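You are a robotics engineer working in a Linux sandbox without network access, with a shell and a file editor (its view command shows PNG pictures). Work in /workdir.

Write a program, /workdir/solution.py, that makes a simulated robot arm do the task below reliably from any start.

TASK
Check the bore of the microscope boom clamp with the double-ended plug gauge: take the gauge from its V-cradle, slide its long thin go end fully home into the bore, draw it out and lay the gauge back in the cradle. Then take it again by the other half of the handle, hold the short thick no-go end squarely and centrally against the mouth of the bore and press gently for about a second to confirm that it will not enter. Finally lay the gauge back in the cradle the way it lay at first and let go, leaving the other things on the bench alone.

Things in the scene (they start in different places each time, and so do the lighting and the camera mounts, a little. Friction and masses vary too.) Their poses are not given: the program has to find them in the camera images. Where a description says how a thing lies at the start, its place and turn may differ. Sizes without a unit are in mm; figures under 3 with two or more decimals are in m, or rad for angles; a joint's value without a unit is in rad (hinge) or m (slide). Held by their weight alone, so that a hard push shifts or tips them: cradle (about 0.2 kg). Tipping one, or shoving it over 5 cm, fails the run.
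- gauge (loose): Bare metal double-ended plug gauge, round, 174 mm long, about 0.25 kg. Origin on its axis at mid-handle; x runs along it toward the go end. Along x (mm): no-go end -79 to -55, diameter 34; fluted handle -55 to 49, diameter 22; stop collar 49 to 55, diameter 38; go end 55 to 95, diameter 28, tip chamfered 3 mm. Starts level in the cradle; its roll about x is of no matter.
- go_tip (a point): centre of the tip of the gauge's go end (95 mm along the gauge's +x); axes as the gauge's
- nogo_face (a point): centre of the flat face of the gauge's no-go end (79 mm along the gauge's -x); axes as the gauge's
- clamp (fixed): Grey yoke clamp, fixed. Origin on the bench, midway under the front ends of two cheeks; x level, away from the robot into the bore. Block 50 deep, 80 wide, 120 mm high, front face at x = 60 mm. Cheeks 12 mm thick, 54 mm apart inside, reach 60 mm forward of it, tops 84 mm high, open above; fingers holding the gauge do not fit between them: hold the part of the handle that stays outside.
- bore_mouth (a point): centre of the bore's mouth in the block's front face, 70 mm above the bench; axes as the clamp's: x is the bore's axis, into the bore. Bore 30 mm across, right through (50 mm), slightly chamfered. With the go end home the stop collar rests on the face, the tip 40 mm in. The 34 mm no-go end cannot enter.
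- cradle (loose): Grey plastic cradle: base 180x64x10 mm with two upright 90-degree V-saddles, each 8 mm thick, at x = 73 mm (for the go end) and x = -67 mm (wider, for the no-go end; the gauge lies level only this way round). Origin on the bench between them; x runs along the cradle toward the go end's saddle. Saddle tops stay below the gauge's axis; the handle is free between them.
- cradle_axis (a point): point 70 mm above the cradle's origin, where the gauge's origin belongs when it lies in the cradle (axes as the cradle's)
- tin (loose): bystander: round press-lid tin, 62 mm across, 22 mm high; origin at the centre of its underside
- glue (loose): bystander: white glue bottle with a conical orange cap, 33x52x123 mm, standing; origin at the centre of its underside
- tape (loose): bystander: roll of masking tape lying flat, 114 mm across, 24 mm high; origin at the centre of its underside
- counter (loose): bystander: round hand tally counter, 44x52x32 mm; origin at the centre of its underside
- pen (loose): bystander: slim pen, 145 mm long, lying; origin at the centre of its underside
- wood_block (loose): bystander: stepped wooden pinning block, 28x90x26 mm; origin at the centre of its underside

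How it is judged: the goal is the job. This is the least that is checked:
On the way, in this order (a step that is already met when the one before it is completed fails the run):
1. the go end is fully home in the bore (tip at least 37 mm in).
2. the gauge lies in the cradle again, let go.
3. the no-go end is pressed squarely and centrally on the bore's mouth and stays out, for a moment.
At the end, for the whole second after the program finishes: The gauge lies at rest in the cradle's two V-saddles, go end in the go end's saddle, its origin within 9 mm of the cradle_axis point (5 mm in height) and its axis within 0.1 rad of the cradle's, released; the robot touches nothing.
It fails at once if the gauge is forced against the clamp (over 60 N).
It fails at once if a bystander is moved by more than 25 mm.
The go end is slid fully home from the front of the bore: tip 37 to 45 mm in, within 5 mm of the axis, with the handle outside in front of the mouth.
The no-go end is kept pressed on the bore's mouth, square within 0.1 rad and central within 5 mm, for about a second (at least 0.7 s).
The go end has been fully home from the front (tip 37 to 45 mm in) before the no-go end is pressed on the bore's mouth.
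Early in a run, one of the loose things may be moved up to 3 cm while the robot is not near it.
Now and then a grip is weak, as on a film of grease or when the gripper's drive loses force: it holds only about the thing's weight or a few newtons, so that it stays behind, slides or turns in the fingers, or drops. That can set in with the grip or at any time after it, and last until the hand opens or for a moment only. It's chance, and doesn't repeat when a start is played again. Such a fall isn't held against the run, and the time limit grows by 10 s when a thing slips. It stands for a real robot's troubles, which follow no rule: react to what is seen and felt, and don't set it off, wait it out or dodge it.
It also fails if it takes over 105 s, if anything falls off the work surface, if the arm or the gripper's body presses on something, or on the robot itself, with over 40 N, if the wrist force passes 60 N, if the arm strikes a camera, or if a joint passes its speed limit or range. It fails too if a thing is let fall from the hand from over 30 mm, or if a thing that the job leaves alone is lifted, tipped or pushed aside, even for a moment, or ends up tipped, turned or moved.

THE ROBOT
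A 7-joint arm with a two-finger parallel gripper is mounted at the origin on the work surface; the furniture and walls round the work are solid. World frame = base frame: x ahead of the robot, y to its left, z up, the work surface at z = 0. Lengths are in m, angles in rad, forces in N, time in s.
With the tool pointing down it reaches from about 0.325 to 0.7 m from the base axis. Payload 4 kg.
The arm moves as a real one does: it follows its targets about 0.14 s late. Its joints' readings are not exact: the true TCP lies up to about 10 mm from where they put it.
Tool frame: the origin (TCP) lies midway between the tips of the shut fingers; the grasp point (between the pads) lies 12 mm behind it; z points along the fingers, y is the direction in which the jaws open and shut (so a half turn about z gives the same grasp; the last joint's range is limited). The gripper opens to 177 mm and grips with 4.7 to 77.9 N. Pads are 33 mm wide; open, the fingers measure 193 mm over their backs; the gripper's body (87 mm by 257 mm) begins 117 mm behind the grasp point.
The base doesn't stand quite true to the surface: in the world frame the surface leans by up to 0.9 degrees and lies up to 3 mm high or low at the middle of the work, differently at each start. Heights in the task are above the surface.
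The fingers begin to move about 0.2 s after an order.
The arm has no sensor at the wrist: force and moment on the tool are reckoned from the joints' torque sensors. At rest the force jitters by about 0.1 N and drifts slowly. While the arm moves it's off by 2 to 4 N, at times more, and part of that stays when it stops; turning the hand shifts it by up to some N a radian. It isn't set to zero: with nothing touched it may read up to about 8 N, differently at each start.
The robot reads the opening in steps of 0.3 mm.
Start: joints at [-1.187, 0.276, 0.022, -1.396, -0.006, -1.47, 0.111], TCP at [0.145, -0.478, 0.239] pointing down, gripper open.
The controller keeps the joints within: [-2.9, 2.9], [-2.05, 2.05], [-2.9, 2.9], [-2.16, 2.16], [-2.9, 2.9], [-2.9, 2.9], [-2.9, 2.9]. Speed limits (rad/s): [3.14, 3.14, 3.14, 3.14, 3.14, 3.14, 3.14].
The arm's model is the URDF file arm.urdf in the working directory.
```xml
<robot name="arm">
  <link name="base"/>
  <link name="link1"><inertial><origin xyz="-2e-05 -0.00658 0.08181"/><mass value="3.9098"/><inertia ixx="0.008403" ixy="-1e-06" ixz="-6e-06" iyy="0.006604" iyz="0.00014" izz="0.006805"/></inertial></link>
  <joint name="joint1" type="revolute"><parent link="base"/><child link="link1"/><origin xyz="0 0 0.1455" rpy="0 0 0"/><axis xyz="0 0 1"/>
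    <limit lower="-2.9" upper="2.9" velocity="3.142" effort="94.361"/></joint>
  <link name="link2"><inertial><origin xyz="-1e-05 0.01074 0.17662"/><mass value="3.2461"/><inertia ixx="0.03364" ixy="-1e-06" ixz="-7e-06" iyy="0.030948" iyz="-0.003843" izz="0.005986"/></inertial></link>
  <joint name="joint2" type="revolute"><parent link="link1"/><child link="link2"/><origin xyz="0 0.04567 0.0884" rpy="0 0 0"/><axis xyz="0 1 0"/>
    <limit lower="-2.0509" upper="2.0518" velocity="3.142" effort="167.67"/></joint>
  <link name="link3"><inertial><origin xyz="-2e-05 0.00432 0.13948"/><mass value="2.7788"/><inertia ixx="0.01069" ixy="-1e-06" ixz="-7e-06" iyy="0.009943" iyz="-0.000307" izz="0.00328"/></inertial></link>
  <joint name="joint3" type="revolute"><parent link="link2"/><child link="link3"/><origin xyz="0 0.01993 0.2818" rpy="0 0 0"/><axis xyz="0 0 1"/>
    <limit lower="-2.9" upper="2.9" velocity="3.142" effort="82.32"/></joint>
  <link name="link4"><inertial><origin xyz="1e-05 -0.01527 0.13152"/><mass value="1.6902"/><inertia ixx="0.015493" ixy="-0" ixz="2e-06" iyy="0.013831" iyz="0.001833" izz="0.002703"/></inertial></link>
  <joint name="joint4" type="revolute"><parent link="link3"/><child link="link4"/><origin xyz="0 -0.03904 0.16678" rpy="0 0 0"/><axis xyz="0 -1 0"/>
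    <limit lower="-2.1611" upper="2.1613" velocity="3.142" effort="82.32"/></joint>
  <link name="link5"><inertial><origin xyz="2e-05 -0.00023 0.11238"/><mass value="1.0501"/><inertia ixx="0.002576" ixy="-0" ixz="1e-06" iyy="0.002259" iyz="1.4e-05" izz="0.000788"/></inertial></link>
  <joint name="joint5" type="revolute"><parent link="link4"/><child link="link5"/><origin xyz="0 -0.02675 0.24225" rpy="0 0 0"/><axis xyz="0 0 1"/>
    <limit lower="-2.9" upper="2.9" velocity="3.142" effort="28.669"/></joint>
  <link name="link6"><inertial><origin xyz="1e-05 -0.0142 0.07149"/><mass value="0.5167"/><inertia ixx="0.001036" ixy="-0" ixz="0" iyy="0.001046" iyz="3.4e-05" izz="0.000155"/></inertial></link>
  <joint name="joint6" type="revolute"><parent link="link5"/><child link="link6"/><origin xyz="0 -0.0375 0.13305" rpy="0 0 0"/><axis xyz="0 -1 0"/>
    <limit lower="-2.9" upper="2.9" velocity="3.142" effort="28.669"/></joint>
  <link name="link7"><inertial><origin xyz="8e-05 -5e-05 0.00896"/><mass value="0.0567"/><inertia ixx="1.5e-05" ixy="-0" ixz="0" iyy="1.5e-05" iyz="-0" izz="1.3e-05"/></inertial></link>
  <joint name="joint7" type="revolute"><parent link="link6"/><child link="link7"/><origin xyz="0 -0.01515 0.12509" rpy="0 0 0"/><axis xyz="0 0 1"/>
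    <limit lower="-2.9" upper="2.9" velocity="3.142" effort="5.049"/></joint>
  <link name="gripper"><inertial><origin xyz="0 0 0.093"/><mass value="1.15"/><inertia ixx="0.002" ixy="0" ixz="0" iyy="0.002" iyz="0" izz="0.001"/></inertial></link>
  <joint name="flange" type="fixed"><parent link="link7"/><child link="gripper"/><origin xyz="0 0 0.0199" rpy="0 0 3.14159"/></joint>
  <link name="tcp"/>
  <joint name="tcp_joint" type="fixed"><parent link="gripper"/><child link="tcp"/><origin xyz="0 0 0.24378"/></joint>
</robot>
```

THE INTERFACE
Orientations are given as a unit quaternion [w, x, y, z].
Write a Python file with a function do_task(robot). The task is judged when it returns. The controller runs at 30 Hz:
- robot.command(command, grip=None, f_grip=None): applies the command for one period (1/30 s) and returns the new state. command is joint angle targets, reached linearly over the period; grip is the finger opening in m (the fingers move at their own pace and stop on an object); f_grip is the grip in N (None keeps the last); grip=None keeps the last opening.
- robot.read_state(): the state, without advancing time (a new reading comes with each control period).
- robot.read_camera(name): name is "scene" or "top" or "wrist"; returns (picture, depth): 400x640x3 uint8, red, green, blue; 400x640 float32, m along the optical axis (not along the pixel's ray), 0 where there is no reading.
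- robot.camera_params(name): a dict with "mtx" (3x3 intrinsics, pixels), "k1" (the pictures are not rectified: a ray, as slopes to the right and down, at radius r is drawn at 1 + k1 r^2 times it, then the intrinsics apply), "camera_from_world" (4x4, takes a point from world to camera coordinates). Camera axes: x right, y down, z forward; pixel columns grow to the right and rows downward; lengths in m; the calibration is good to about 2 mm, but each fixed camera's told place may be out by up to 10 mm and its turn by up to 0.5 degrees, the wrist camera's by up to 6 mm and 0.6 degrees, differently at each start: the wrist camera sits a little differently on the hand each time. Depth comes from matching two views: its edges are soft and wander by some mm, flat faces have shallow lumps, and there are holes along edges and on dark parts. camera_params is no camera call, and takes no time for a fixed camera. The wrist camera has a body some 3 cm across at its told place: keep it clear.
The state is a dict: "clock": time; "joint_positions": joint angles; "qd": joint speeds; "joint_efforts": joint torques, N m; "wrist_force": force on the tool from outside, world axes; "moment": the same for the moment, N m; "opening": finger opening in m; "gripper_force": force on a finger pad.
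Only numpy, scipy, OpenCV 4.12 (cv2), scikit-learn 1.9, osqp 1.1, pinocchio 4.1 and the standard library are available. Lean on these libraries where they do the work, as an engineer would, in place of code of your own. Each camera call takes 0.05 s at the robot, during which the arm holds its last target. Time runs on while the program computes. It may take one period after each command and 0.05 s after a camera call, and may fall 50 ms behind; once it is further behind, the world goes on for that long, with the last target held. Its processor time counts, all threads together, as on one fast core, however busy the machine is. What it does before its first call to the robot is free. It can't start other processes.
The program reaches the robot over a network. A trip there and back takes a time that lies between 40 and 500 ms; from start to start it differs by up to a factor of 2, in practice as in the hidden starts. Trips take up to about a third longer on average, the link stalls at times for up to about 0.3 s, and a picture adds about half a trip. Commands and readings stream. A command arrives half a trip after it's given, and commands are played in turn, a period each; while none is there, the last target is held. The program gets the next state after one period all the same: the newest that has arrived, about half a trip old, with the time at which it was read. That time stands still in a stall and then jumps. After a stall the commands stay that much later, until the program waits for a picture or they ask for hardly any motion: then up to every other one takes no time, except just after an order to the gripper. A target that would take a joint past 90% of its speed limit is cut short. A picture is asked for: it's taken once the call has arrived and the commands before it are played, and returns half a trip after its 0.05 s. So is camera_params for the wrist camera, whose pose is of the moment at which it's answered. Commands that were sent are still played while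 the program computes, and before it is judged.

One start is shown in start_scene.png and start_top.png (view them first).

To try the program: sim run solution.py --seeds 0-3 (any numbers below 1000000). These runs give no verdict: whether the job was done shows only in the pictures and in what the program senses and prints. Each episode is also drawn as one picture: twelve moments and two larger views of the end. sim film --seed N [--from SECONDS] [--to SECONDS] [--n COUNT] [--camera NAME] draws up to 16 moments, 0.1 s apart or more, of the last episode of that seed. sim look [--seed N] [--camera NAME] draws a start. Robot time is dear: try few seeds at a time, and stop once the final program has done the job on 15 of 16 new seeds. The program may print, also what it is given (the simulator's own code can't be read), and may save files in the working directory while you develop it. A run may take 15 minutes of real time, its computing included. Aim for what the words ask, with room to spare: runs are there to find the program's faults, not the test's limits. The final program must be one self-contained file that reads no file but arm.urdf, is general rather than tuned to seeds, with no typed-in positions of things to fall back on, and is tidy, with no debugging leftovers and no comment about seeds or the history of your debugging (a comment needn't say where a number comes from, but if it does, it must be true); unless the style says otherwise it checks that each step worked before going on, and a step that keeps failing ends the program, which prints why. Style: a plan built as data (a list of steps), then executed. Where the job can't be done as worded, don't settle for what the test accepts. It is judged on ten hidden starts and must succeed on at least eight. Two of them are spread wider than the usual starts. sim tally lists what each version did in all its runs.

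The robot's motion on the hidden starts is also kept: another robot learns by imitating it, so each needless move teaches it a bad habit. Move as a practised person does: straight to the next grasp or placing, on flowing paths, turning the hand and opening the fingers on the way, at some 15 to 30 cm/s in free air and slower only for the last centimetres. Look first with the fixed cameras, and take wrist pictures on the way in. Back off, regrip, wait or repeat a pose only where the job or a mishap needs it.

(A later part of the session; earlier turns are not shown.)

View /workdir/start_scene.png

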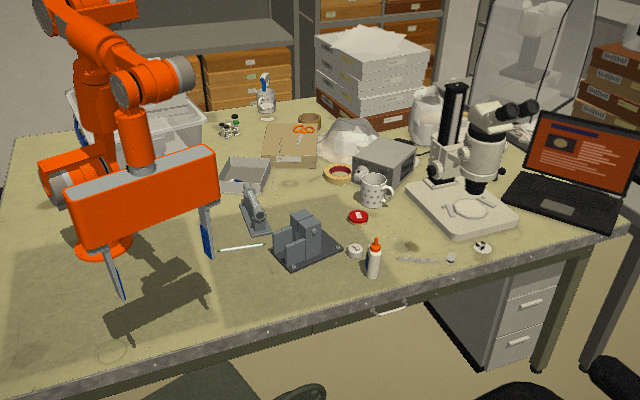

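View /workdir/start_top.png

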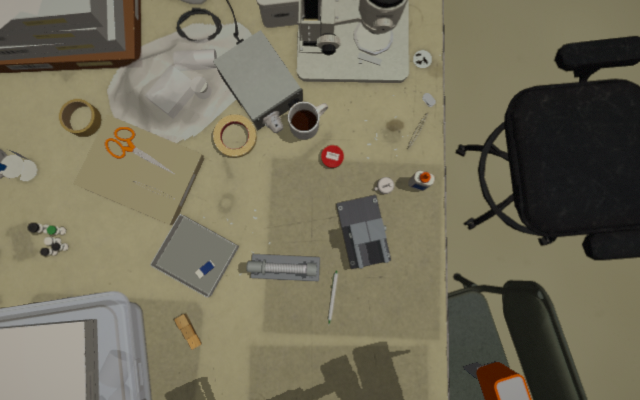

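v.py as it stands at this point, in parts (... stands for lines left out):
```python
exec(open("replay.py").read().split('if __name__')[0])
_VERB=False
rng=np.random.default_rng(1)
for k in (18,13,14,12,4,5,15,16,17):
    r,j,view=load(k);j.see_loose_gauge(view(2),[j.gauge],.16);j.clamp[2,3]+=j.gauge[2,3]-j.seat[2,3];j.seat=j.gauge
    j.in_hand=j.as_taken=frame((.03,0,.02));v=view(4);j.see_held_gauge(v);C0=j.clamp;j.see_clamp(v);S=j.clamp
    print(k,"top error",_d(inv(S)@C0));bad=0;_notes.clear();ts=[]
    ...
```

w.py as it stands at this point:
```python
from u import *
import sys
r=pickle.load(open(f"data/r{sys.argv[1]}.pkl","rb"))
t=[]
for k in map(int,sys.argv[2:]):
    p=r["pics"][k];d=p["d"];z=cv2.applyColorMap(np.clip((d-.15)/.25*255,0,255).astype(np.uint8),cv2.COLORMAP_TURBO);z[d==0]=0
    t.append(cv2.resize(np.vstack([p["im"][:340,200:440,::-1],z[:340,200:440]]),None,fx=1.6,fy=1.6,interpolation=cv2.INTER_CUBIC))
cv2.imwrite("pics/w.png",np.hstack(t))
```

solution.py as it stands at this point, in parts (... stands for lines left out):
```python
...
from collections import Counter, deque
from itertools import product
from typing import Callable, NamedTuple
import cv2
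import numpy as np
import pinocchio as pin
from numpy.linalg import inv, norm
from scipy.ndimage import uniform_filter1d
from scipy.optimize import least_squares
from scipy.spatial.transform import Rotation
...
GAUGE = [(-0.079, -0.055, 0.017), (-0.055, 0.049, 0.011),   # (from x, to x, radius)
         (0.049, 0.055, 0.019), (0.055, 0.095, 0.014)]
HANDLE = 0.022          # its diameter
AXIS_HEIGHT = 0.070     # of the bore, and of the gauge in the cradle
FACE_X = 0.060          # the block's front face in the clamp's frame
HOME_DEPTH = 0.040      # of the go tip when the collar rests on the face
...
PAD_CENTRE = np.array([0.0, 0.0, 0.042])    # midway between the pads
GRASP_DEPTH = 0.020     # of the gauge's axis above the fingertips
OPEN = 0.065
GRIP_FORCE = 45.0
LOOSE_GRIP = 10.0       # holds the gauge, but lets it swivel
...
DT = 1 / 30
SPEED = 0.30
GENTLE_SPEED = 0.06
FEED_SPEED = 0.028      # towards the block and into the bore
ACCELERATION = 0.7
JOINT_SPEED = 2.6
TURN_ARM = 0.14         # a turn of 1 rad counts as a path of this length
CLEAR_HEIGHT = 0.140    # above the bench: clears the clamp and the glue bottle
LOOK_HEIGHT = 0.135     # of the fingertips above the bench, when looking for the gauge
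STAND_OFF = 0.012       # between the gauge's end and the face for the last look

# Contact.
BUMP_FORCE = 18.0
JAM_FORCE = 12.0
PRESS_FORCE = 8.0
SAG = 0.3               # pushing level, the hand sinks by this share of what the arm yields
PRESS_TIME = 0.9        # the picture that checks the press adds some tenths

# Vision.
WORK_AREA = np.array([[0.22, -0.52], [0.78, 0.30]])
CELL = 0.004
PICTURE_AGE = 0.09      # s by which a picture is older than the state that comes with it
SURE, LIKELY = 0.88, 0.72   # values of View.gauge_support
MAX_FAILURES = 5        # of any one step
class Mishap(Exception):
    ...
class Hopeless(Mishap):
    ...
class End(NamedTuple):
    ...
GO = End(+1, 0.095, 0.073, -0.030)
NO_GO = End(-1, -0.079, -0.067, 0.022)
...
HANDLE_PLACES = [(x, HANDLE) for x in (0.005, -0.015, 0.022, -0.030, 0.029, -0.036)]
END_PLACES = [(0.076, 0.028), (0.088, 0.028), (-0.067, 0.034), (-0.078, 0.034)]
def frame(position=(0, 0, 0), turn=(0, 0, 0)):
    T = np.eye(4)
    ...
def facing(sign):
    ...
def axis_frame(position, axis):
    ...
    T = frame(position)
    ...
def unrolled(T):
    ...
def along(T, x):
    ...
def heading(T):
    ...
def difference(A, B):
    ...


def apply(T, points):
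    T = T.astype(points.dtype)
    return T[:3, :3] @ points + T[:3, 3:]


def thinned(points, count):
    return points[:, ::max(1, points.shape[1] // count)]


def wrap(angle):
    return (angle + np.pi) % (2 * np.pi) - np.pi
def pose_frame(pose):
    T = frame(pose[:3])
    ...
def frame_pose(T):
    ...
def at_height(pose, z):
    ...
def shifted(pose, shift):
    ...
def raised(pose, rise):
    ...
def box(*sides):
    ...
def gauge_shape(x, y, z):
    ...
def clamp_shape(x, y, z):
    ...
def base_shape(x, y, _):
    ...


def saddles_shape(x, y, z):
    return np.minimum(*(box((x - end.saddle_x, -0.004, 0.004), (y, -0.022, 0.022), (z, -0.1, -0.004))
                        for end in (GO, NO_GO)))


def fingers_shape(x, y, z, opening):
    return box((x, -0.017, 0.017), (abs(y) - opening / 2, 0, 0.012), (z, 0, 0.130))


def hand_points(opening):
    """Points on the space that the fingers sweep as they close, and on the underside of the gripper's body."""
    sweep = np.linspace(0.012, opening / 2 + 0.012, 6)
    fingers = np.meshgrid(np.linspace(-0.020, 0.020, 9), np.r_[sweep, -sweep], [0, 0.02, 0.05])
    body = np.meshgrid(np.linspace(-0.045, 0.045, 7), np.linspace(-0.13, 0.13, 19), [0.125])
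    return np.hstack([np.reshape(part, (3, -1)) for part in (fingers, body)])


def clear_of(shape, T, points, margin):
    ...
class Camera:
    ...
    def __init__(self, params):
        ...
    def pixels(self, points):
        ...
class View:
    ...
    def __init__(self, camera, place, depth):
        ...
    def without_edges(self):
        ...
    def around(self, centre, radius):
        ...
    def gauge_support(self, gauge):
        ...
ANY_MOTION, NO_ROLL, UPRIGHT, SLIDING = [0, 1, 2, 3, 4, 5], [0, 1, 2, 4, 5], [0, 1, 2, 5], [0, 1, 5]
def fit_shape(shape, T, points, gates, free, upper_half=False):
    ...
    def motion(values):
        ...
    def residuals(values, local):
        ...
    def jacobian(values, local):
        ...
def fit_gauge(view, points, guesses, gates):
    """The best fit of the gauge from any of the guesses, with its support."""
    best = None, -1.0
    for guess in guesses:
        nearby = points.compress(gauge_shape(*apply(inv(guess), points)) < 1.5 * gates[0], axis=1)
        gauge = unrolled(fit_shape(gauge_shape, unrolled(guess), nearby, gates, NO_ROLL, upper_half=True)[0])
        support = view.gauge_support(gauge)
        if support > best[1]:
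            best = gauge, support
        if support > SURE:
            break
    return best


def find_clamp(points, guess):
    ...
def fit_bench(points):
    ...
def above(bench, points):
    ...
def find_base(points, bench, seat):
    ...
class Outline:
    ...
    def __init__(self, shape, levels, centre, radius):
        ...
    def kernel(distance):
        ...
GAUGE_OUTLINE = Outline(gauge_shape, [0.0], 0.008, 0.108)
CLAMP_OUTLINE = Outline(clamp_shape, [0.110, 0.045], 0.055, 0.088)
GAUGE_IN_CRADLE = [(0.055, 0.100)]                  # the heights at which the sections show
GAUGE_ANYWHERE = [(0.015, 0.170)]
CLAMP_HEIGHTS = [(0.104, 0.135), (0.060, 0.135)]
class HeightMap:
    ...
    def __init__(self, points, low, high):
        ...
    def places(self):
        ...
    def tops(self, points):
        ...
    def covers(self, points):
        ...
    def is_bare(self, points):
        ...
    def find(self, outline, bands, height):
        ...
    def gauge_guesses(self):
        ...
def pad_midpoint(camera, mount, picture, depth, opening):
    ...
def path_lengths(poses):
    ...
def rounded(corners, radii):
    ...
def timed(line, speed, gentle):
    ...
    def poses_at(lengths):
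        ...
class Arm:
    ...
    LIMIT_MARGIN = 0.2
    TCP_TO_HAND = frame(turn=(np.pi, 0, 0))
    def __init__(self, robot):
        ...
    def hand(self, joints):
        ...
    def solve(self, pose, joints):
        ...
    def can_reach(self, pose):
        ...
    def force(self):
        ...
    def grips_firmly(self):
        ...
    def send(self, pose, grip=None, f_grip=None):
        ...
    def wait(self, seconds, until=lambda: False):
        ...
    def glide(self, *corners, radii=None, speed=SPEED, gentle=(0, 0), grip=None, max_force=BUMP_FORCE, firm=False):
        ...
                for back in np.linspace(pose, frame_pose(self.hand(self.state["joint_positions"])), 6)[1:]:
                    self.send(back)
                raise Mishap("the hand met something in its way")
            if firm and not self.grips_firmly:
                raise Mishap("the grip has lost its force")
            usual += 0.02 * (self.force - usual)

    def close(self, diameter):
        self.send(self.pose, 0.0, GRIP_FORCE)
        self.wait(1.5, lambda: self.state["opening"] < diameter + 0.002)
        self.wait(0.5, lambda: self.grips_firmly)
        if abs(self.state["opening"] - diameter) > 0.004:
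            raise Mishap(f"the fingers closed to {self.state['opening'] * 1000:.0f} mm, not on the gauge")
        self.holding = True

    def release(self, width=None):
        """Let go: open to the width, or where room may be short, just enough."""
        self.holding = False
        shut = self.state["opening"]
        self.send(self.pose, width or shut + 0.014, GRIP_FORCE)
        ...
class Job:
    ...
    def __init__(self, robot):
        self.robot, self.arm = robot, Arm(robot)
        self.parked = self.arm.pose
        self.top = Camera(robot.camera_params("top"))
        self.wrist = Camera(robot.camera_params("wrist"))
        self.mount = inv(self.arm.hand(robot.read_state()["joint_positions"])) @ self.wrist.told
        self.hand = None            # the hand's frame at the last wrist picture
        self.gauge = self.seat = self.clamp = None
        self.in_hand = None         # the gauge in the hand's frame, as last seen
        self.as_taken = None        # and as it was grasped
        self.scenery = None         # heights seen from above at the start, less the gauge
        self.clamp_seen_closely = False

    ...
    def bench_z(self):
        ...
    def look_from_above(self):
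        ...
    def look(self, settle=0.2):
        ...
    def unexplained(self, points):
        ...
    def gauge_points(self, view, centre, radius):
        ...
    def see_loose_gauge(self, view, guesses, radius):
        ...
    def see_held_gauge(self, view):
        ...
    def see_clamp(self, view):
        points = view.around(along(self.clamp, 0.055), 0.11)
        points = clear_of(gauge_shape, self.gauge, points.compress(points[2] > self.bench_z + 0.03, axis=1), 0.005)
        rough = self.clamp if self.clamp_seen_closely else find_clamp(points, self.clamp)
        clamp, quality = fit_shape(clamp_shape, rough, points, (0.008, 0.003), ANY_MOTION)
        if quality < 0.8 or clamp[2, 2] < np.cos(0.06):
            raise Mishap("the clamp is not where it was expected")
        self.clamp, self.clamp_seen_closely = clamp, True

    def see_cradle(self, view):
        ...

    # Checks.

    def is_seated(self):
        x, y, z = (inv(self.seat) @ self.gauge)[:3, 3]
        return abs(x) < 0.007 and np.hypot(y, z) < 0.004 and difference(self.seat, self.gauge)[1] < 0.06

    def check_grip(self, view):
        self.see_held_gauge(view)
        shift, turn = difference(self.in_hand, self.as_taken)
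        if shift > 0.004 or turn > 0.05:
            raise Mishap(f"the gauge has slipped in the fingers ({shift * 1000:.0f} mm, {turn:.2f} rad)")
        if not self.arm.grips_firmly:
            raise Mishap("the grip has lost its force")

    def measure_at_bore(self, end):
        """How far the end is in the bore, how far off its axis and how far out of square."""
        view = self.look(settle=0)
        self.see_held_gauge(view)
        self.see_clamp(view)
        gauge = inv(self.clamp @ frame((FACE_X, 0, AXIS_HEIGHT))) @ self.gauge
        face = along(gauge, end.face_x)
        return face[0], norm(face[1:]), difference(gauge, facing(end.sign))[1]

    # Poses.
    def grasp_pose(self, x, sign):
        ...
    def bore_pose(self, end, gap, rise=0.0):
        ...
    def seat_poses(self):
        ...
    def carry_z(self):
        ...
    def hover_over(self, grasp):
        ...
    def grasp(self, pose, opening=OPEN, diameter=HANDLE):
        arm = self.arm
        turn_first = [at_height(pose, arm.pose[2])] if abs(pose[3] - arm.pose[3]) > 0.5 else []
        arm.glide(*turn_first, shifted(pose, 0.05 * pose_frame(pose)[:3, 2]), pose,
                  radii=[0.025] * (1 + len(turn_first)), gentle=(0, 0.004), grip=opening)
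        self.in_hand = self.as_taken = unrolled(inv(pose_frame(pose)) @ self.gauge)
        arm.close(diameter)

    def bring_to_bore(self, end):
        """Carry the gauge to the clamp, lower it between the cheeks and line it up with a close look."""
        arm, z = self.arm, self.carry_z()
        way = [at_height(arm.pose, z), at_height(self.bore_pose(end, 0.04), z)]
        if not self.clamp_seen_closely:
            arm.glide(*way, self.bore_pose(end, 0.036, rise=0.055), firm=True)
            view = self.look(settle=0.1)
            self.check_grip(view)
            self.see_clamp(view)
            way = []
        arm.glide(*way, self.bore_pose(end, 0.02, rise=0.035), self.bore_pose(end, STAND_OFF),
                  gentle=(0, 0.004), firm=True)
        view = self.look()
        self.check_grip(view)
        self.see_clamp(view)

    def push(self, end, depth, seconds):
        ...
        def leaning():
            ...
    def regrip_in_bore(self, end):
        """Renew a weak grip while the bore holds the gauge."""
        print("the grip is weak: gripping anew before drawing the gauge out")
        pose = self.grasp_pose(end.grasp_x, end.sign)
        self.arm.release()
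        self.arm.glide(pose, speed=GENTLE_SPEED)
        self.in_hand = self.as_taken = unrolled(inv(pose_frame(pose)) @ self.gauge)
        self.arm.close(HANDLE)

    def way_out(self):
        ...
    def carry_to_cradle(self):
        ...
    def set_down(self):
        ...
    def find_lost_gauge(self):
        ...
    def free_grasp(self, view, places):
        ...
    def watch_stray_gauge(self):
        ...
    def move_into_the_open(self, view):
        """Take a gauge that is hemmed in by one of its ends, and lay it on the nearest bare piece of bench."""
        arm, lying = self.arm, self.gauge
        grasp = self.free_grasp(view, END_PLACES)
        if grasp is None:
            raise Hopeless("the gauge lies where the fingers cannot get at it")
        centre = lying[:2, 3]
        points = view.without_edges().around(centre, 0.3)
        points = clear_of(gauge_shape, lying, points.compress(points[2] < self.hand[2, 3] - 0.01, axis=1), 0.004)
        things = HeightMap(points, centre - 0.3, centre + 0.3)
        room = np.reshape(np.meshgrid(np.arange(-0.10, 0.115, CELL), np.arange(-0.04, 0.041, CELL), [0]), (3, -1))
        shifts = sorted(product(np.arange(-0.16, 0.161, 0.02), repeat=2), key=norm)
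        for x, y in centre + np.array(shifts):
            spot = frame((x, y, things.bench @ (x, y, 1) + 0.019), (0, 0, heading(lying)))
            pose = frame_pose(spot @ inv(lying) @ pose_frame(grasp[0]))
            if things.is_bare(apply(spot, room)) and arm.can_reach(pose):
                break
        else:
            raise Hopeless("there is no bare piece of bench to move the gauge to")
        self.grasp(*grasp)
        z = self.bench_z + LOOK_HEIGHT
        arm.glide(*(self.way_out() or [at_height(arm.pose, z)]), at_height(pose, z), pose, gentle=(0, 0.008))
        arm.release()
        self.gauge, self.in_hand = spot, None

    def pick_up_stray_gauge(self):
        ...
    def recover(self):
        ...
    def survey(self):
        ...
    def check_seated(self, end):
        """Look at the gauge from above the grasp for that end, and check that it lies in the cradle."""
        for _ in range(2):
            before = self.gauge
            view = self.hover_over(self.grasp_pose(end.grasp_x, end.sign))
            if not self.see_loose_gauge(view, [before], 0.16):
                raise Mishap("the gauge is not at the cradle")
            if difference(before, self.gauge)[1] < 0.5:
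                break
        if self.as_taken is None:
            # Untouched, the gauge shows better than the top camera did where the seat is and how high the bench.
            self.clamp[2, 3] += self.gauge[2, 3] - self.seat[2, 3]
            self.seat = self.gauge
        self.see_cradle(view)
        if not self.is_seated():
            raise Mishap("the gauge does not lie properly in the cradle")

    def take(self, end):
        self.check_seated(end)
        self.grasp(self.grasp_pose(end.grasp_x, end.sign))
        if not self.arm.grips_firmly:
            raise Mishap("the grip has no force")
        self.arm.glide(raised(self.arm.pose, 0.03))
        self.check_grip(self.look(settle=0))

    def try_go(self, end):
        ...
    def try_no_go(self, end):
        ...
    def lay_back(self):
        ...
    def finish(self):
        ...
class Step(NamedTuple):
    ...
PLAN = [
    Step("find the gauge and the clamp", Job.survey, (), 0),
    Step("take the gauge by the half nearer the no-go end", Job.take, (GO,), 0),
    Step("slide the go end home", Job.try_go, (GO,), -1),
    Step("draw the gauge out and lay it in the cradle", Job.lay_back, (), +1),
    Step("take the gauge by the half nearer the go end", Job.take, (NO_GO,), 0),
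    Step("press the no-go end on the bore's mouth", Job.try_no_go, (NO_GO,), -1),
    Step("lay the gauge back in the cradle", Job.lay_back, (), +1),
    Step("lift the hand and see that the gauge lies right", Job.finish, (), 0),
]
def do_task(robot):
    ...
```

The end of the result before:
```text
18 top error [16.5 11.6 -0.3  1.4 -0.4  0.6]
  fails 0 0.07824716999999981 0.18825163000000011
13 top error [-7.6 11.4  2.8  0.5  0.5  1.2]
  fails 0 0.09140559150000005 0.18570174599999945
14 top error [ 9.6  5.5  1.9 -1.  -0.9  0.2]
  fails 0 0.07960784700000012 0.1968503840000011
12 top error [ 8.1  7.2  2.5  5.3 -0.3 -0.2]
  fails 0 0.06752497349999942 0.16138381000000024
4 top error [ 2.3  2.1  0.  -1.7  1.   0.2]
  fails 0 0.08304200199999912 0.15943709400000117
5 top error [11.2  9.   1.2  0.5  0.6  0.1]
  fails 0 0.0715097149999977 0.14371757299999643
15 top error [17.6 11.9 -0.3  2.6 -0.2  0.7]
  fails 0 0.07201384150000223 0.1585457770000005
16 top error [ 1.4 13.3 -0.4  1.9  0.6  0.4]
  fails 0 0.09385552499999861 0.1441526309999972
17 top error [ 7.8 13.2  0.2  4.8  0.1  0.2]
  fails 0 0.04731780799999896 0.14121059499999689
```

```bash
cd /workdir; cat > v.py <<'E'
exec(open("replay.py").read().split('if __name__')[0])
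_VERB=False
rng=np.random.default_rng(2)
for k in (18,13,12,4,5):
    r,j,view=load(k);v=view(2);j.see_loose_gauge(v,[j.gauge],.16);G=j.gauge;bad=0;worst=0
    for n in range(50):
        D=frame(rng.uniform(-1,1,3)*[.045,.045,.015],(0,0,rng.uniform(-.3,.3)));j.seat=G@D
        ok=j.see_loose_gauge(v,[G@D],.16);e=difference(G,j.gauge)[0];bad+=(not ok) or e>.001
    j.seat=G;out=[bad]
    for i in(2,7,8,12,13):
        v=view(i);j.seat=G;j.see_cradle(v);S=j.seat;bad=0
        for n in range(25):
            j.seat=S@frame(rng.uniform(-1,1,3)*[.03,.03,.003],(0,0,rng.uniform(-.3,.3)))
            try: j.see_cradle(v);bad+=difference(S,j.seat)[0]>.0015
            except Mishap: bad+=100
        out.append((int(bad),round(difference(S,G)[0]*1000,1)))
    for i,e in((3,GO),(6,GO),(9,NO_GO),(11,NO_GO)):
        v=view(i);j.seat=G;j.in_hand=j.as_taken=A=frame((0,0,.02))@facing(e.sign)@frame((-e.grasp_x,0,0))
        if i==6: j.clamp_seen_closely=False;j.see_held_gauge(view(4));j.see_clamp(view(4));v=view(i)
        j.see_held_gauge(v);T=j.in_hand;bad=0
        for n in range(15):
            j.in_hand=j.as_taken=frame((0,0,.02))@frame(turn=(0,rng.uniform(-.6,.6)*(n%2),0))@frame((rng.uniform(-.012,.04),0,rng.uniform(-.02,0)))@T
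            try: j.see_held_gauge(v);bad+=difference(T,j.in_hand)[0]>.0015
            except Mishap: bad+=100
        out.append(int(bad))
    print(k,out);_notes.clear()
E
python v.py
```

```text
18 [np.int64(0), (0, np.float64(0.3)), (0, np.float64(0.5)), (0, np.float64(3.4)), (0, np.float64(6.6)), (0, np.float64(6.5)), 0, 0, 0, 0]
13 [np.int64(0), (0, np.float64(1.1)), (0, np.float64(1.9)), (0, np.float64(6.0)), (0, np.float64(8.0)), (0, np.float64(8.6)), 1, 0, 2, 0]
12 [np.int64(1), (0, np.float64(3.0)), (0, np.float64(2.4)), (0, np.float64(2.4)), (0, np.float64(2.2)), (0, np.float64(2.4)), 0, 2, 0, 0]
4 [np.int64(1), (0, np.float64(2.2)), (0, np.float64(3.2)), (0, np.float64(2.3)), (2, np.float64(2.8)), (0, np.float64(3.1)), 1, 0, 0, 3]
5 [np.int64(1), (0, np.float64(0.8)), (0, np.float64(1.9)), (0, np.float64(3.6)), (0, np.float64(5.2)), (0, np.float64(4.9)), 0, 1, 1, 0]
```

```bash
cd /workdir; python - <<'E'
s=open("v.py").read()
s=s.replace("bad+=(not ok) or e>.001","bad+=(not ok) or e>.001\n        if not ok or e>.001: print('  loose',ok,_d(D),_d(inv(G)@j.gauge),_notes[-2:])")
s=s.replace("            except Mishap: bad+=100\n        out.append(int","            except Mishap: bad+=100\n            if difference(T,j.in_hand)[0]>.0015: print('  held',i,_d(inv(T)@j.as_taken),_d(inv(T)@j.in_hand),_notes[-2:])\n        out.append(int")
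s=s.replace("            except Mishap: bad+=100\n        out.append((","            except Mishap: bad+=100\n            if difference(S,j.seat)[0]>.0015: print('  cradle',i,_d(inv(S)@j.seat))\n        out.append((")
s=s.replace("print(k,out);","print(k);")
open("v.py","w").write(s)
E
python v.py
```

```text
18
  held 3 [ 16.4  -0.  -18.6   0.   25.1   0.1] [ 4.2 -0.1  0.   0.  -0.1 -0. ] []
  held 9 [-20.4   0.   36.3   0.   24.7   0. ] [-5.8  0.3  0.1 -0.2  0.  -0. ] []
  held 9 [-19.3   0.   10.    0.    0.    0. ] [-3.6  0.1  0.1  0.   0.   0. ] []
13
  loose True [-27.2  -9.1  11.2 -15.3   0.    0. ] [-0.2  1.8 -0.7  1.3  0.5  0. ] []
  held 6 [ 27.6  -0.  -12.3   0.   26.9   0. ] [ 6.8 -0.  -0.  -0.  -0.   0. ] []
  held 6 [26.1 -0.   5.7  0.   0.   0. ] [ 6.4 -0.  -0.   0.  -0.  -0. ] []
12
  loose True [ 39.4  33.9 -11.   15.2   0.    0. ] [ 4. -0.  0. -0. -0.  0.] []
  cradle 12 [-7.  0. -0. -0.  0. -0.]
  cradle 12 [-7. -0. -0.  0.  0.  0.]
  held 3 [37.7 -0.  14.   0.   0.  -0. ] [ 4.6  0.   0.   0.  -0.  -0. ] []
  held 11 [-10.3   0.   22.5   0.    9.5   0. ] [-2.1 -0.  -0.  -0.   0.  -0. ] []
  held 11 [-28.3   0.1   0.9  -0.    0.   -0. ] [-6.1 -0.   0.  -0.   0.  -0. ] []
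  held 11 [-15.4   0.   -1.4   0.  -10.3  -0. ] [-5.7 -0.   0.  -0.1  0.  -0. ] []
4
  loose True [ 2.7 -7.1 11.7 -7.1  0.   0. ] [-1.5 -0.4  0.8 -0.3  0.7 -0. ] []
  held 6 [-15.1  -0.   20.2  -0.  -19.9   0. ] [-1.8  0.5  0.4  0.6 -0.4  0. ] []
  held 9 [-9.1 -0.  14.5 -0.  23.7 -0. ] [-5.  -0.3 -0.   0.1  0.   0. ] []
5
```

```bash
cd /workdir; python - <<'E'
s=open("solution.py").read()
i=s.index("    for guess in guesses:\n        nearby");j=s.index("        support = view.gauge_support")
s=s[:i]+'''    for guess in guesses:
        gauge = unrolled(guess)
        for rounds in (gates, gates[-2:], gates[-2:]):      # again, until it stays put
            nearby = points.compress(gauge_shape(*apply(inv(gauge), points)) < 1.5 * rounds[0], axis=1)
            before, gauge = gauge, unrolled(fit_shape(gauge_shape, gauge, nearby, rounds, NO_ROLL, upper_half=True)[0])
            if difference(before, gauge)[0] < 0.0015:
                break
'''+s[j:]
open("solution.py","w").write(s)
E
time python v.py; awk 'length>120' solution.py
```

```text
18
  cradle 12 [-3.3 -0.  -0.   0.   0.   0. ]
13
12
  cradle 12 [-7.  0. -0. -0.  0. -0.]
  cradle 12 [-7. -0. -0.  0.  0.  0.]
4
5

real	0m27.311s
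user	1m9.917s
sys	0m0.265s
```

```bash
cd /workdir; (sim run solution.py --seeds 113-113; sim run solution.py --seeds 200-215) | grep -v "printed\|drawn" | sed 's/  peaks (.*limit)://'; sim tally | tail -2
```

```text
seed 113: ran (35.08 s, 0.28 s of it while the program computed)
 {'wrist_N': 6.89, 'joint_speed': 0.7}
    go end home: 40.0 mm in, 1.2 mm off the axis
    no-go end stays out: -0.0 mm in, 1.1 mm off centre, 0.004 rad out of square
    gauge in the cradle: 0.4 mm and 0.003 rad from its seat
    done: the bore passes both checks
1 run
seed 200: ran (40.58 s, 0.27 s of it while the program computed)
 {'wrist_N': 7.52, 'joint_speed': 0.7}
    6.0 s, take the gauge by the half nearer the no-go end: the gauge has slipped in the fingers (1 mm, 0.11 rad)
    go end home: 39.4 mm in, 1.2 mm off the axis
    no-go end stays out: -0.6 mm in, 1.2 mm off centre, 0.007 rad out of square
    gauge in the cradle: 0.2 mm and 0.001 rad from its seat
    done: the bore passes both checks
seed 201: ran (42.65 s, 0.48 s of it while the program computed)
 {'wrist_N': 11.43, 'joint_speed': 0.7}
    go end home: 40.4 mm in, 0.2 mm off the axis
    22.4 s, take the gauge by the half nearer the go end: the gauge has slipped in the fingers (28 mm, 0.01 rad)
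    22.7 s, recovering: the gauge has left the fingers
    26.6 s, take the gauge by the half nearer the go end: the gauge has slipped in the fingers (28 mm, 0.01 rad)
    26.9 s, recovering: the gauge has left the fingers
    no-go end stays out: 0.4 mm in, 0.6 mm off centre, 0.003 rad out of square
    gauge in the cradle: 0.3 mm and 0.001 rad from its seat
    done: the bore passes both checks
seed 202: ran (43.18 s, 0.33 s of it while the program computed)
 {'wrist_N': 10.36, 'joint_speed': 0.71}
    go end home: 40.2 mm in, 0.7 mm off the axis
    21.9 s, take the gauge by the half nearer the go end: the gauge has slipped in the fingers (2 mm, 0.14 rad)
    27.2 s, take the gauge by the half nearer the go end: the gauge has slipped in the fingers (27 mm, 0.01 rad)
    27.5 s, recovering: the gauge has left the fingers
    no-go end stays out: 0.0 mm in, 1.7 mm off centre, 0.007 rad out of square
    gauge in the cradle: 0.5 mm and 0.004 rad from its seat
    done: the bore passes both checks
seed 203: ran (46.57 s, 0.27 s of it while the program computed)
 {'wrist_N': 7.24, 'joint_speed': 0.7}
    8.6 s, slide the go end home: the gauge has slipped in the fingers (7 mm, 0.36 rad)
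    go end home: 40.2 mm in, 0.7 mm off the axis
    no-go end stays out: -0.0 mm in, 0.8 mm off centre, 0.004 rad out of square
    gauge in the cradle: 0.9 mm and 0.003 rad from its seat
    done: the bore passes both checks
seed 204: ran (37.61 s, 0.36 s of it while the program computed)
 {'wrist_N': 13.28, 'joint_speed': 0.71}
    go end home: 40.1 mm in, 0.9 mm off the axis
    21.8 s, take the gauge by the half nearer the go end: the gauge has slipped in the fingers (29 mm, 0.01 rad)
    22.1 s, recovering: the gauge has left the fingers
    no-go end stays out: -0.2 mm in, 1.1 mm off centre, 0.005 rad out of square
    gauge in the cradle: 1.2 mm and 0.002 rad from its seat
    done: the bore passes both checks
seed 205: ran (51.51 s, 0.27 s of it while the program computed)
 {'wrist_N': 19.23, 'joint_speed': 0.71}
    9.0 s, slide the go end home: the gauge has slipped in the fingers (5 mm, 0.20 rad)
    19.3 s, slide the go end home: the gauge has slipped in the fingers (4 mm, 0.14 rad)
    29.5 s, slide the go end home: the gauge has slipped in the fingers (4 mm, 0.15 rad)
    39.7 s, slide the go end home: the gauge has slipped in the fingers (4 mm, 0.15 rad)
    49.9 s, slide the go end home: the gauge has slipped in the fingers (8 mm, 0.20 rad)
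    giving up: the job is not done
seed 206: ran (33.32 s, 0.27 s of it while the program computed)
 {'wrist_N': 7.23, 'joint_speed': 0.7}
    go end home: 40.0 mm in, 1.1 mm off the axis
    no-go end stays out: -0.1 mm in, 1.2 mm off centre, 0.007 rad out of square
    gauge in the cradle: 1.2 mm and 0.002 rad from its seat
    done: the bore passes both checks
seed 207: ran (36.18 s, 0.28 s of it while the program computed)
 {'wrist_N': 6.24, 'joint_speed': 0.71}
    go end home: 39.9 mm in, 0.3 mm off the axis
    no-go end stays out: -0.1 mm in, 1.8 mm off centre, 0.007 rad out of square
    gauge in the cradle: 0.8 mm and 0.001 rad from its seat
    done: the bore passes both checks
seed 208: ran (33.67 s, 0.26 s of it while the program computed)
 {'wrist_N': 7.33, 'joint_speed': 0.71}
    go end home: 40.1 mm in, 0.6 mm off the axis
    no-go end stays out: -0.1 mm in, 1.1 mm off centre, 0.001 rad out of square
    gauge in the cradle: 0.4 mm and 0.002 rad from its seat
    done: the bore passes both checks
seed 209: ran (32.6 s, 0.28 s of it while the program computed)
 {'wrist_N': 7.27, 'joint_speed': 0.71}
    go end home: 40.5 mm in, 0.3 mm off the axis
    no-go end stays out: 0.4 mm in, 0.4 mm off centre, 0.003 rad out of square
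    gauge in the cradle: 1.1 mm and 0.002 rad from its seat
    done: the bore passes both checks
seed 210: ran (34.33 s, 0.28 s of it while the program computed)
 {'wrist_N': 7.82, 'joint_speed': 0.71}
    go end home: 39.7 mm in, 0.4 mm off the axis
    no-go end stays out: -0.5 mm in, 0.9 mm off centre, 0.005 rad out of square
    gauge in the cradle: 2.0 mm and 0.001 rad from its seat
    done: the bore passes both checks
seed 211: ran (45.23 s, 0.33 s of it while the program computed)
 {'wrist_N': 12.04, 'joint_speed': 0.71}
    6.5 s, take the gauge by the half nearer the no-go end: the gauge has slipped in the fingers (3 mm, 0.06 rad)
    go end home: 40.2 mm in, 0.7 mm off the axis
    28.5 s, take the gauge by the half nearer the go end: the gauge has slipped in the fingers (27 mm, 0.00 rad)
    28.8 s, recovering: the gauge has left the fingers
    no-go end stays out: 0.1 mm in, 1.9 mm off centre, 0.008 rad out of square
    gauge in the cradle: 0.6 mm and 0.001 rad from its seat
    done: the bore passes both checks
seed 212: ran (34.27 s, 0.28 s of it while the program computed)
 {'wrist_N': 7.56, 'joint_speed': 0.7}
    go end home: 40.3 mm in, 1.0 mm off the axis
    no-go end stays out: -0.1 mm in, 1.3 mm off centre, 0.004 rad out of square
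    gauge in the cradle: 1.4 mm and 0.002 rad from its seat
    done: the bore passes both checks
seed 213: ran (35.66 s, 0.26 s of it while the program computed)
 {'wrist_N': 6.94, 'joint_speed': 0.7}
    go end home: 40.3 mm in, 0.6 mm off the axis
    no-go end stays out: -0.0 mm in, 2.3 mm off centre, 0.004 rad out of square
    gauge in the cradle: 0.4 mm and 0.000 rad from its seat
    done: the bore passes both checks
seed 214: ran (42.63 s, 0.25 s of it while the program computed)
 {'wrist_N': 7.89, 'joint_speed': 0.7}
    6.5 s, take the gauge by the half nearer the no-go end: the gauge has slipped in the fingers (5 mm, 0.27 rad)
    go end home: 40.3 mm in, 0.4 mm off the axis
    no-go end stays out: 0.3 mm in, 2.3 mm off centre, 0.007 rad out of square
    gauge in the cradle: 1.0 mm and 0.000 rad from its seat
    done: the bore passes both checks
seed 215: ran (33.17 s, 0.28 s of it while the program computed)
 {'wrist_N': 7.71, 'joint_speed': 0.71}
    go end home: 40.3 mm in, 1.2 mm off the axis
    no-go end stays out: 0.1 mm in, 1.1 mm off centre, 0.005 rad out of square
    gauge in the cradle: 1.1 mm and 0.007 rad from its seat
    done: the bore passes both checks
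16 run
version 18, dev.py: 1 runs, on seeds 113; peak wrist force 7 N, highest fall 0 mm, largest shift of a thing to be left alone 0 mm
version 19, solution.py as it stands: 17 runs, on seeds 113,200-215; peak wrist force 19 N, highest fall 0 mm, largest shift of a thing to be left alone 0 mm
```

```bash
cd /workdir; sim film --seed 205 --from 6.6 --to 9.0 --n 12; sim film --seed 205 --from 7.6 --to 9.0 --n 8 --camera wrist;  (cat solution.py dbg.py; echo "_VERB=True;MAX_FAILURES=1"; cat rec.py) > dev.py; ls -t pics | head -3
```

```text
picture: /workdir/pics/part_0_205.png
picture: /workdir/pics/part_1_205.png
part_1_205.png
part_0_205.png
film_64_215.png
```

View /workdir/pics/part_0_205.png

View /workdir/pics/part_1_205.png

```bash
cd /workdir; sim run dev.py --seeds 205-205
```

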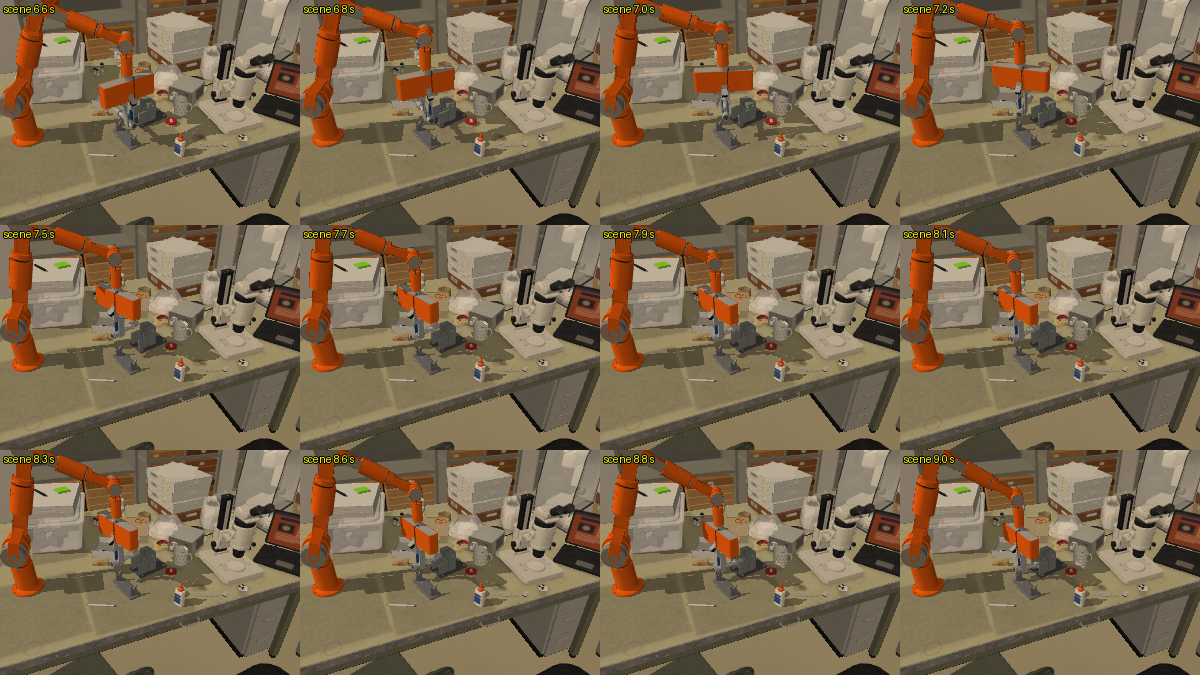

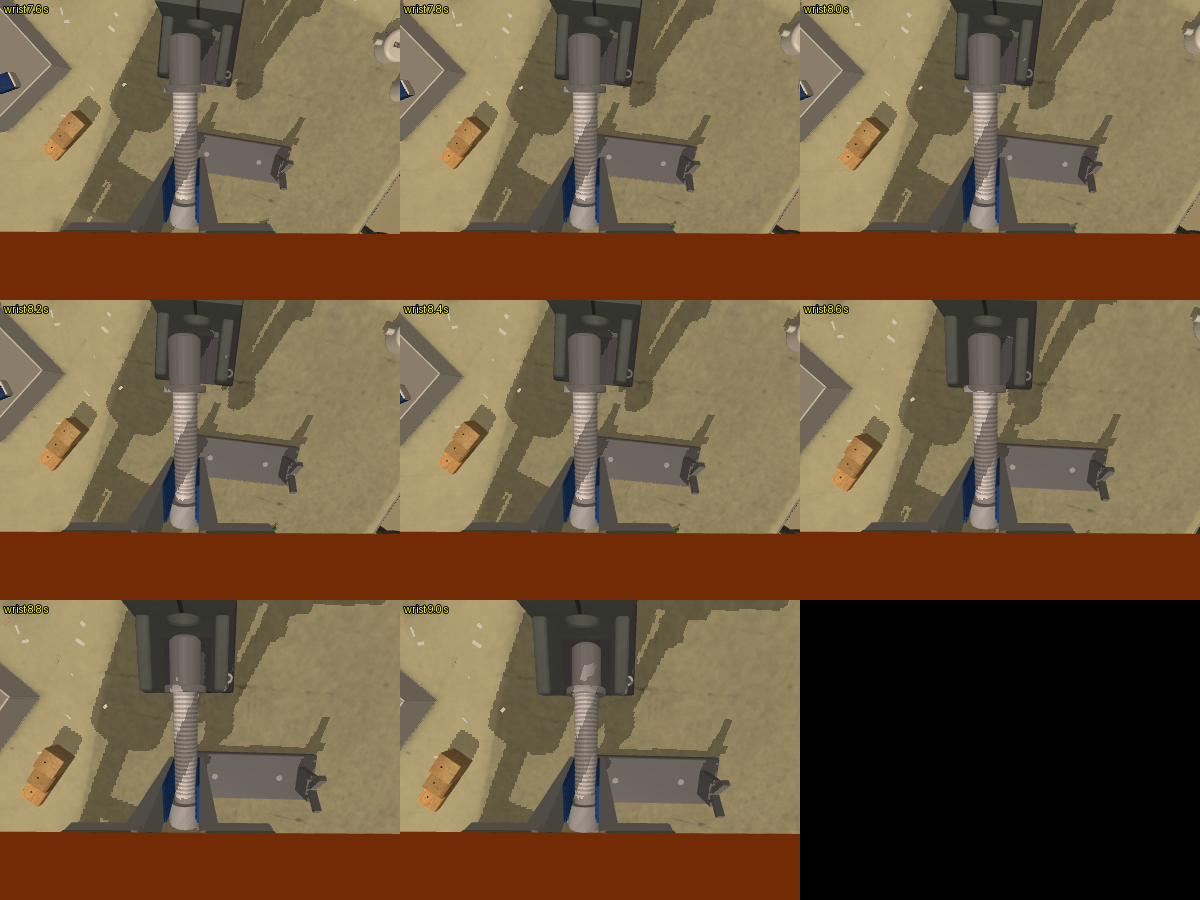

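```text
seed 205: ran (7.47 s, 0.31 s of it while the program computed)
  peaks (forces smoothed over 0.04 s; joint_speed as a share of its limit): {'wrist_N': 3.5, 'joint_speed': 0.37}
  printed:
      3.6 see_loose_gauge [ 460.1 -200.9   71.2  103.8    0.4   -0. ] sc=0.83 sc=0.83 sup=0.98
      3.6 see_cradle [ 459.5 -200.4   71.5  103.7    0.5   -0.3] rel [-0.6 -0.4 -0.2  0.2 -0.1  0.3] q=0.94
      5.9 see_held_gauge [30.1 -0.1 17.5 -0.2  4.5 -0. ] sup=1.00
    5.9 s, take the gauge by the half nearer the no-go end: the gauge has slipped in the fingers (3 mm, 0.08 rad)
    giving up: the job is not done
    saved 19
seed 205 drawn, picture: /workdir/pics/film_65_205.png
1 run
```

```bash
cd /workdir; cat > v.py <<'E'
exec(open("replay.py").read().split('if __name__')[0])
_VERB=False
r,j,view=load(19);print(_d(j.gauge),_d(j.clamp),_d(inv(j.clamp)@j.gauge))
v=view(2);j.see_loose_gauge(v,[j.gauge],.16);j.clamp[2,3]+=j.gauge[2,3]-j.seat[2,3];j.seat=j.gauge;j.see_cradle(v);j.see_clamp(v)
R=inv(j.clamp)@j.seat;print(_d(j.clamp),_d(R),along(R,.073)*1000)
cv2.imwrite("pics/w.png",np.hstack([cv2.resize(r["pics"][1]["im"][130:330,240:440,::-1],None,fx=4,fy=4),cv2.resize(r["pics"][2]["im"][...,::-1],None,fx=2,fy=2)[:,300:1200]]))
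import glob
for f in sorted(glob.glob("data/g*.pkl")):
    g=pickle.load(open(f,"rb"));c=Camera(g["top"][2]);hm=HeightMap(View(c,c.told,g["top"][1]).points,*WORK_AREA)
    G=hm.find(GAUGE_OUTLINE,GAUGE_IN_CRADLE,.07)[0];C=hm.find(CLAMP_OUTLINE,CLAMP_HEIGHTS,0)[0];R=inv(C)@G
    print(f,along(R,.073)[:2]*1000,along(R,-.067)[:2]*1000)
E
python v.py
```

View /workdir/pics/w.png

```text
[ 463.4 -189.9   70.   100.     0.     0. ] [546.3 -88.8   1.3  20.    0.    0. ] [-112.5  -66.6   68.7   80.     0.     0. ]
[543.9 -96.6   0.9  14.5  -0.6  -0.6] [-106.9  -80.2   70.8   89.2   -0.1    0.3] [-105.9    -7.17   70.86]
data/g0.pkl [ 104.62 -189.26] [ 128.93 -327.13]
data/g1.pkl [  30.29 -235.99] [   5.98 -373.86]
data/g10.pkl [   3.36 -108.89] [ -20.96 -246.76]
data/g11.pkl [  91.58 -184.15] [  67.27 -322.02]
data/g2.pkl [  33.07 -137.2 ] [ -36.93 -258.44]
data/g3.pkl [ -97.21 -107.18] [ -97.21 -247.18]
data/g4.pkl [ -29.31 -143.82] [  -5.  -281.7]
data/g5.pkl [ -97.27 -195.53] [-121.58 -333.4 ]
data/g6.pkl [ 62.91 273.54] [ 62.91 133.54]
data/g7.pkl [ -83.23 -170.92] [ -35.35 -302.48]
data/g8.pkl [ -85. -139.] [ -85. -279.]
data/g9.pkl [ -26.77 -229.27] [ -74.65 -360.83]
```

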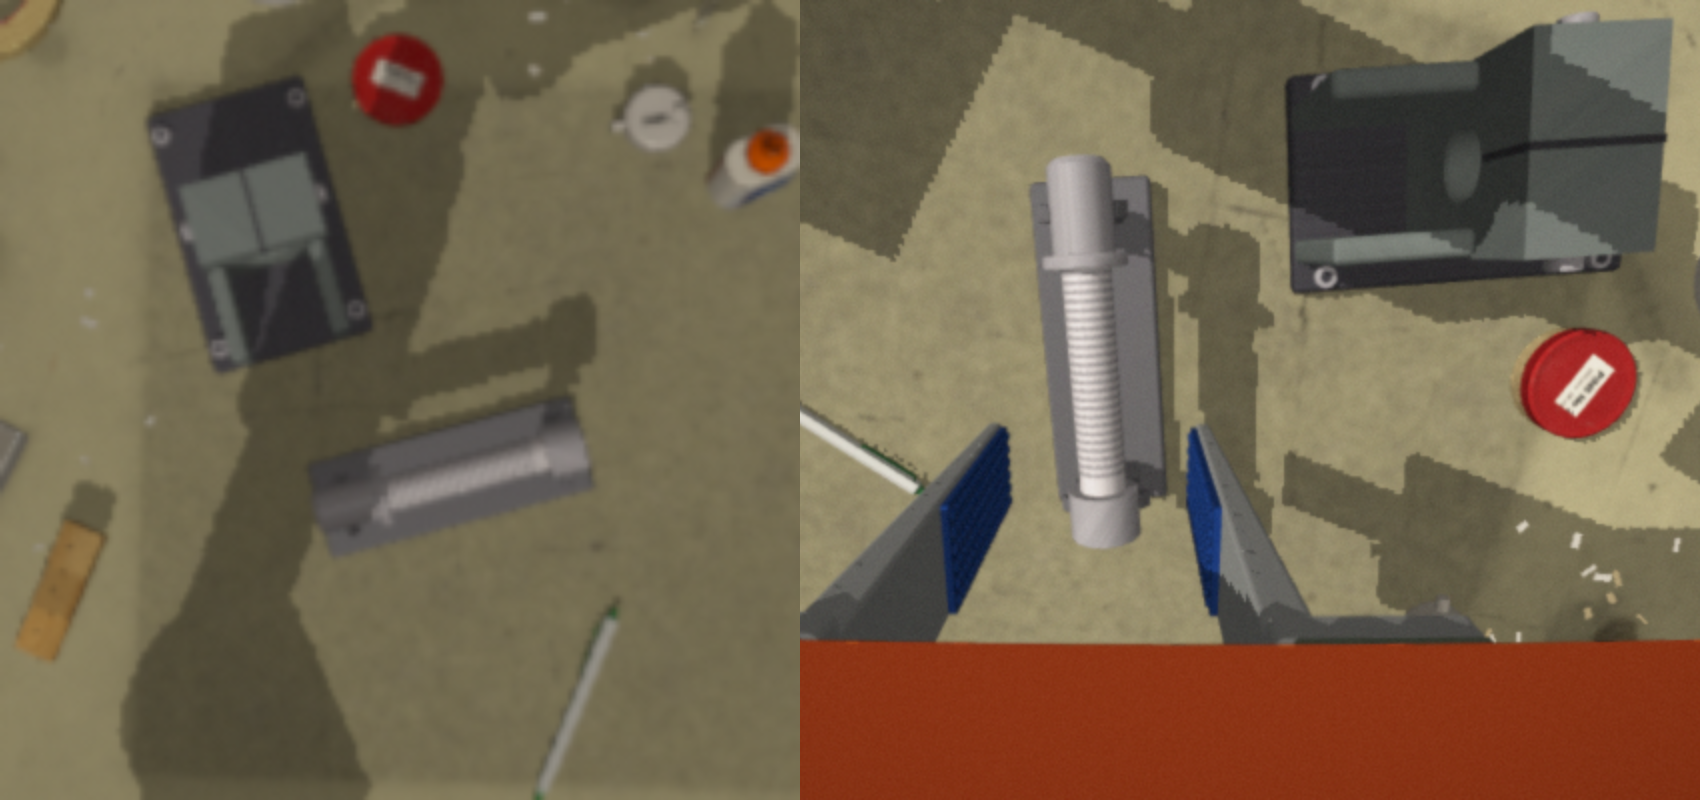

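```bash
cd /workdir; cp solution.py v19.py; python - <<'E'
s=open("solution.py").read()
def rep(a,b,n=1):
    global s
    assert s.count(a)==n,a
    s=s.replace(a,b)
rep('''
# Contact.
''','''MAX_SLIDE = 0.038       # of the cradle, when a saddle stands in front of the bore

# Contact.
''')
rep('''def fingers_shape(''','''def lane_shape(x, y, _):
    """The room that the gauge and the fingers need in front of the clamp, at the bore's height."""
    return np.minimum(box((x, -0.134, 0), (y, -0.017, 0.017)), box((x, -0.097, 0), (y, -0.022, 0.022)))


def fingers_shape(''')
rep('''    def close(self, diameter):
        self.send(self.pose, 0.0, GRIP_FORCE)
        self.wait(1.5, lambda: self.state["opening"] < diameter + 0.002)
        self.wait(0.5, lambda: self.grips_firmly)
        if abs(self.state["opening"] - diameter) > 0.004:
            raise Mishap(f"the fingers closed to {self.state['opening'] * 1000:.0f} mm, not on the gauge")
        self.holding = True
''','''    def close(self, width, tolerance=0.004):
        self.send(self.pose, 0.0, GRIP_FORCE)
        self.wait(1.5, lambda: self.state["opening"] < width + tolerance)
        self.wait(0.5, lambda: self.grips_firmly)
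        if abs(self.state["opening"] - width) > tolerance:
            raise Mishap(f"the fingers closed to {self.state['opening'] * 1000:.0f} mm, not {width * 1000:.0f}")

    def hold_gauge(self, diameter):
        self.close(diameter)
        self.holding = True
''')
rep("        arm.close(diameter)","        arm.hold_gauge(diameter)")
rep("self.arm.close(HANDLE)","self.arm.hold_gauge(HANDLE)")
rep("self.clamp, self.clamp_seen_closely = clamp, True","self.clamp = clamp")
rep('''            self.see_clamp(view)
            way = []
''','''            self.see_clamp(view)
            self.clamp_seen_closely = True
            if self.lane_gap(self.seat) < 0:
                raise Mishap("the cradle stands in front of the bore")
            way = []
''')
rep('''        self.in_hand = None         # the''','''        self.first_seat = None      # where the wrist camera first saw the cradle
        self.in_hand = None         # the''')
rep('''    def check_grip(''','''    def lane_gap(self, seat):
        """How far the saddles stay out of the room needed in front of the clamp."""
        xs = [end.saddle_x + side for end in (GO, NO_GO) for side in (-0.004, 0.004)]
        saddles = grid(xs, np.linspace(-0.022, 0.022, 9), [0])
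        return lane_shape(*apply(inv(self.clamp) @ seat, saddles)).min()

    def cradle_blocks_bore(self, view):
        """Judge from a view of the cradle. If it does not show the clamp, the look above the clamp will decide."""
        if not self.clamp_seen_closely:
            if self.lane_gap(self.seat) > 0.04:
                return False
            try:
                self.see_clamp(view)
            except Mishap:
                return False
        return self.lane_gap(self.seat) < 0.002

    def check_grip(''')
rep('''    def bring_to_bore(''','''    def slide_cradle(self, view, sign):
        """Draw the cradle lengthwise by a saddle, gauge and all, just far enough to free the way to the bore."""
        arm, centre = self.arm, self.seat[:2, 3]
        points = clear_of(gauge_shape, self.gauge, self.unexplained(view.without_edges().around(centre, 0.2)), 0.004)
        things = HeightMap(clear_of(base_shape, self.seat, points, 0.006), centre - 0.2, centre + 0.2)
        footprint = grid(np.arange(-0.092, 0.099, CELL), np.arange(-0.036, 0.037, CELL), [-AXIS_HEIGHT])
        options = []
        for slide in np.arange(-0.05, 0.051, 0.002):
            seat = self.seat @ frame((slide, 0, 0))
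            if difference(seat, self.first_seat)[0] <= MAX_SLIDE and not things.covers(apply(seat, footprint)).any():
                options.append((min(self.lane_gap(seat), 0.008), -abs(slide), slide))
        gap, _, slide = max(options, default=(0, 0, 0))
        if gap < 0.002:
            raise Hopeless("the cradle stands in front of the bore, and a short slide does not free the way")
        print(f"the cradle stands in front of the bore: sliding it {abs(slide) * 1000:.0f} mm")
        pose = frame_pose(self.seat @ frame(((GO if slide > 0 else NO_GO).saddle_x, 0, -0.025)) @ facing(sign))
        shift = slide * self.seat[:3, 0]
        arm.glide(raised(pose, 0.06), pose, radii=[0.025], gentle=(0, 0.004))
        arm.close(0.042, tolerance=0.008)
        arm.glide(shifted(pose, shift), speed=GENTLE_SPEED)
        arm.release(OPEN)
        self.seat, self.gauge = frame(shift) @ self.seat, frame(shift) @ self.gauge

    def bring_to_bore(''')
rep("        if self.as_taken is None:\n","        if self.first_seat is None:\n")
rep('''            self.seat = self.gauge
''','''            self.seat = self.first_seat = self.gauge
''')
rep('''            raise Mishap("the gauge does not lie properly in the cradle")

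    def take(self, end):
        self.check_seated(end)
''','''            raise Mishap("the gauge does not lie properly in the cradle")
        return view

    def take(self, end):
        view = self.check_seated(end)
        if self.cradle_blocks_bore(view):
            self.slide_cradle(view, end.sign)
            self.check_seated(end)
            if self.lane_gap(self.seat) < 0:
                raise Mishap("the cradle has not moved far enough")
''')
rep('''def thinned(''','''def grid(xs, ys, zs):
    return np.reshape(np.meshgrid(xs, ys, zs), (3, -1))


def thinned(''')
rep('''    fingers = np.meshgrid(''','''    fingers = grid(''')
rep('''    body = np.meshgrid(''','''    body = grid(''')
rep("np.hstack([np.reshape(part, (3, -1)) for part in (fingers, body)])","np.hstack([fingers, body])")
rep("np.reshape(np.meshgrid(np.arange(-0.10, 0.115, CELL), np.arange(-0.04, 0.041, CELL), [0]), (3, -1))","grid(np.arange(-0.10, 0.115, CELL), np.arange(-0.04, 0.041, CELL), [0])")
open("solution.py","w").write(s)
E
awk 'length>120' solution.py; (cat solution.py dbg.py; echo "_VERB=True"; cat rec.py) > dev.py; sim run dev.py --seeds 205-205
```

```text
seed 205: ran (5.28 s, 0.36 s of it while the program computed)
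  peaks (forces smoothed over 0.04 s; joint_speed as a share of its limit): {'wrist_N': 1.38, 'joint_speed': 0.37}
  printed:
      3.6 see_loose_gauge [ 460.  -201.2   71.1  103.7    0.5    0. ] sc=0.85 sc=0.82 sup=1.00
      3.6 see_cradle [ 459.5 -200.3   71.4  103.8    0.5   -0.3] rel [-1.  -0.3 -0.3 -0.1 -0.1  0.3] q=0.94
      3.6 see_clamp [543.8 -96.8   0.9  14.4  -0.5  -0.5] q=0.93 q=0.94 q=0.93 q=0.93 q=0.93 q=0.93 q=0.97
    3.6 s, take the gauge by the half nearer the no-go end: the cradle stands in front of the bore, and a short slide does not free the way
    giving up: the job is not done
    saved 20
seed 205 drawn, picture: /workdir/pics/film_66_205.png
1 run
```

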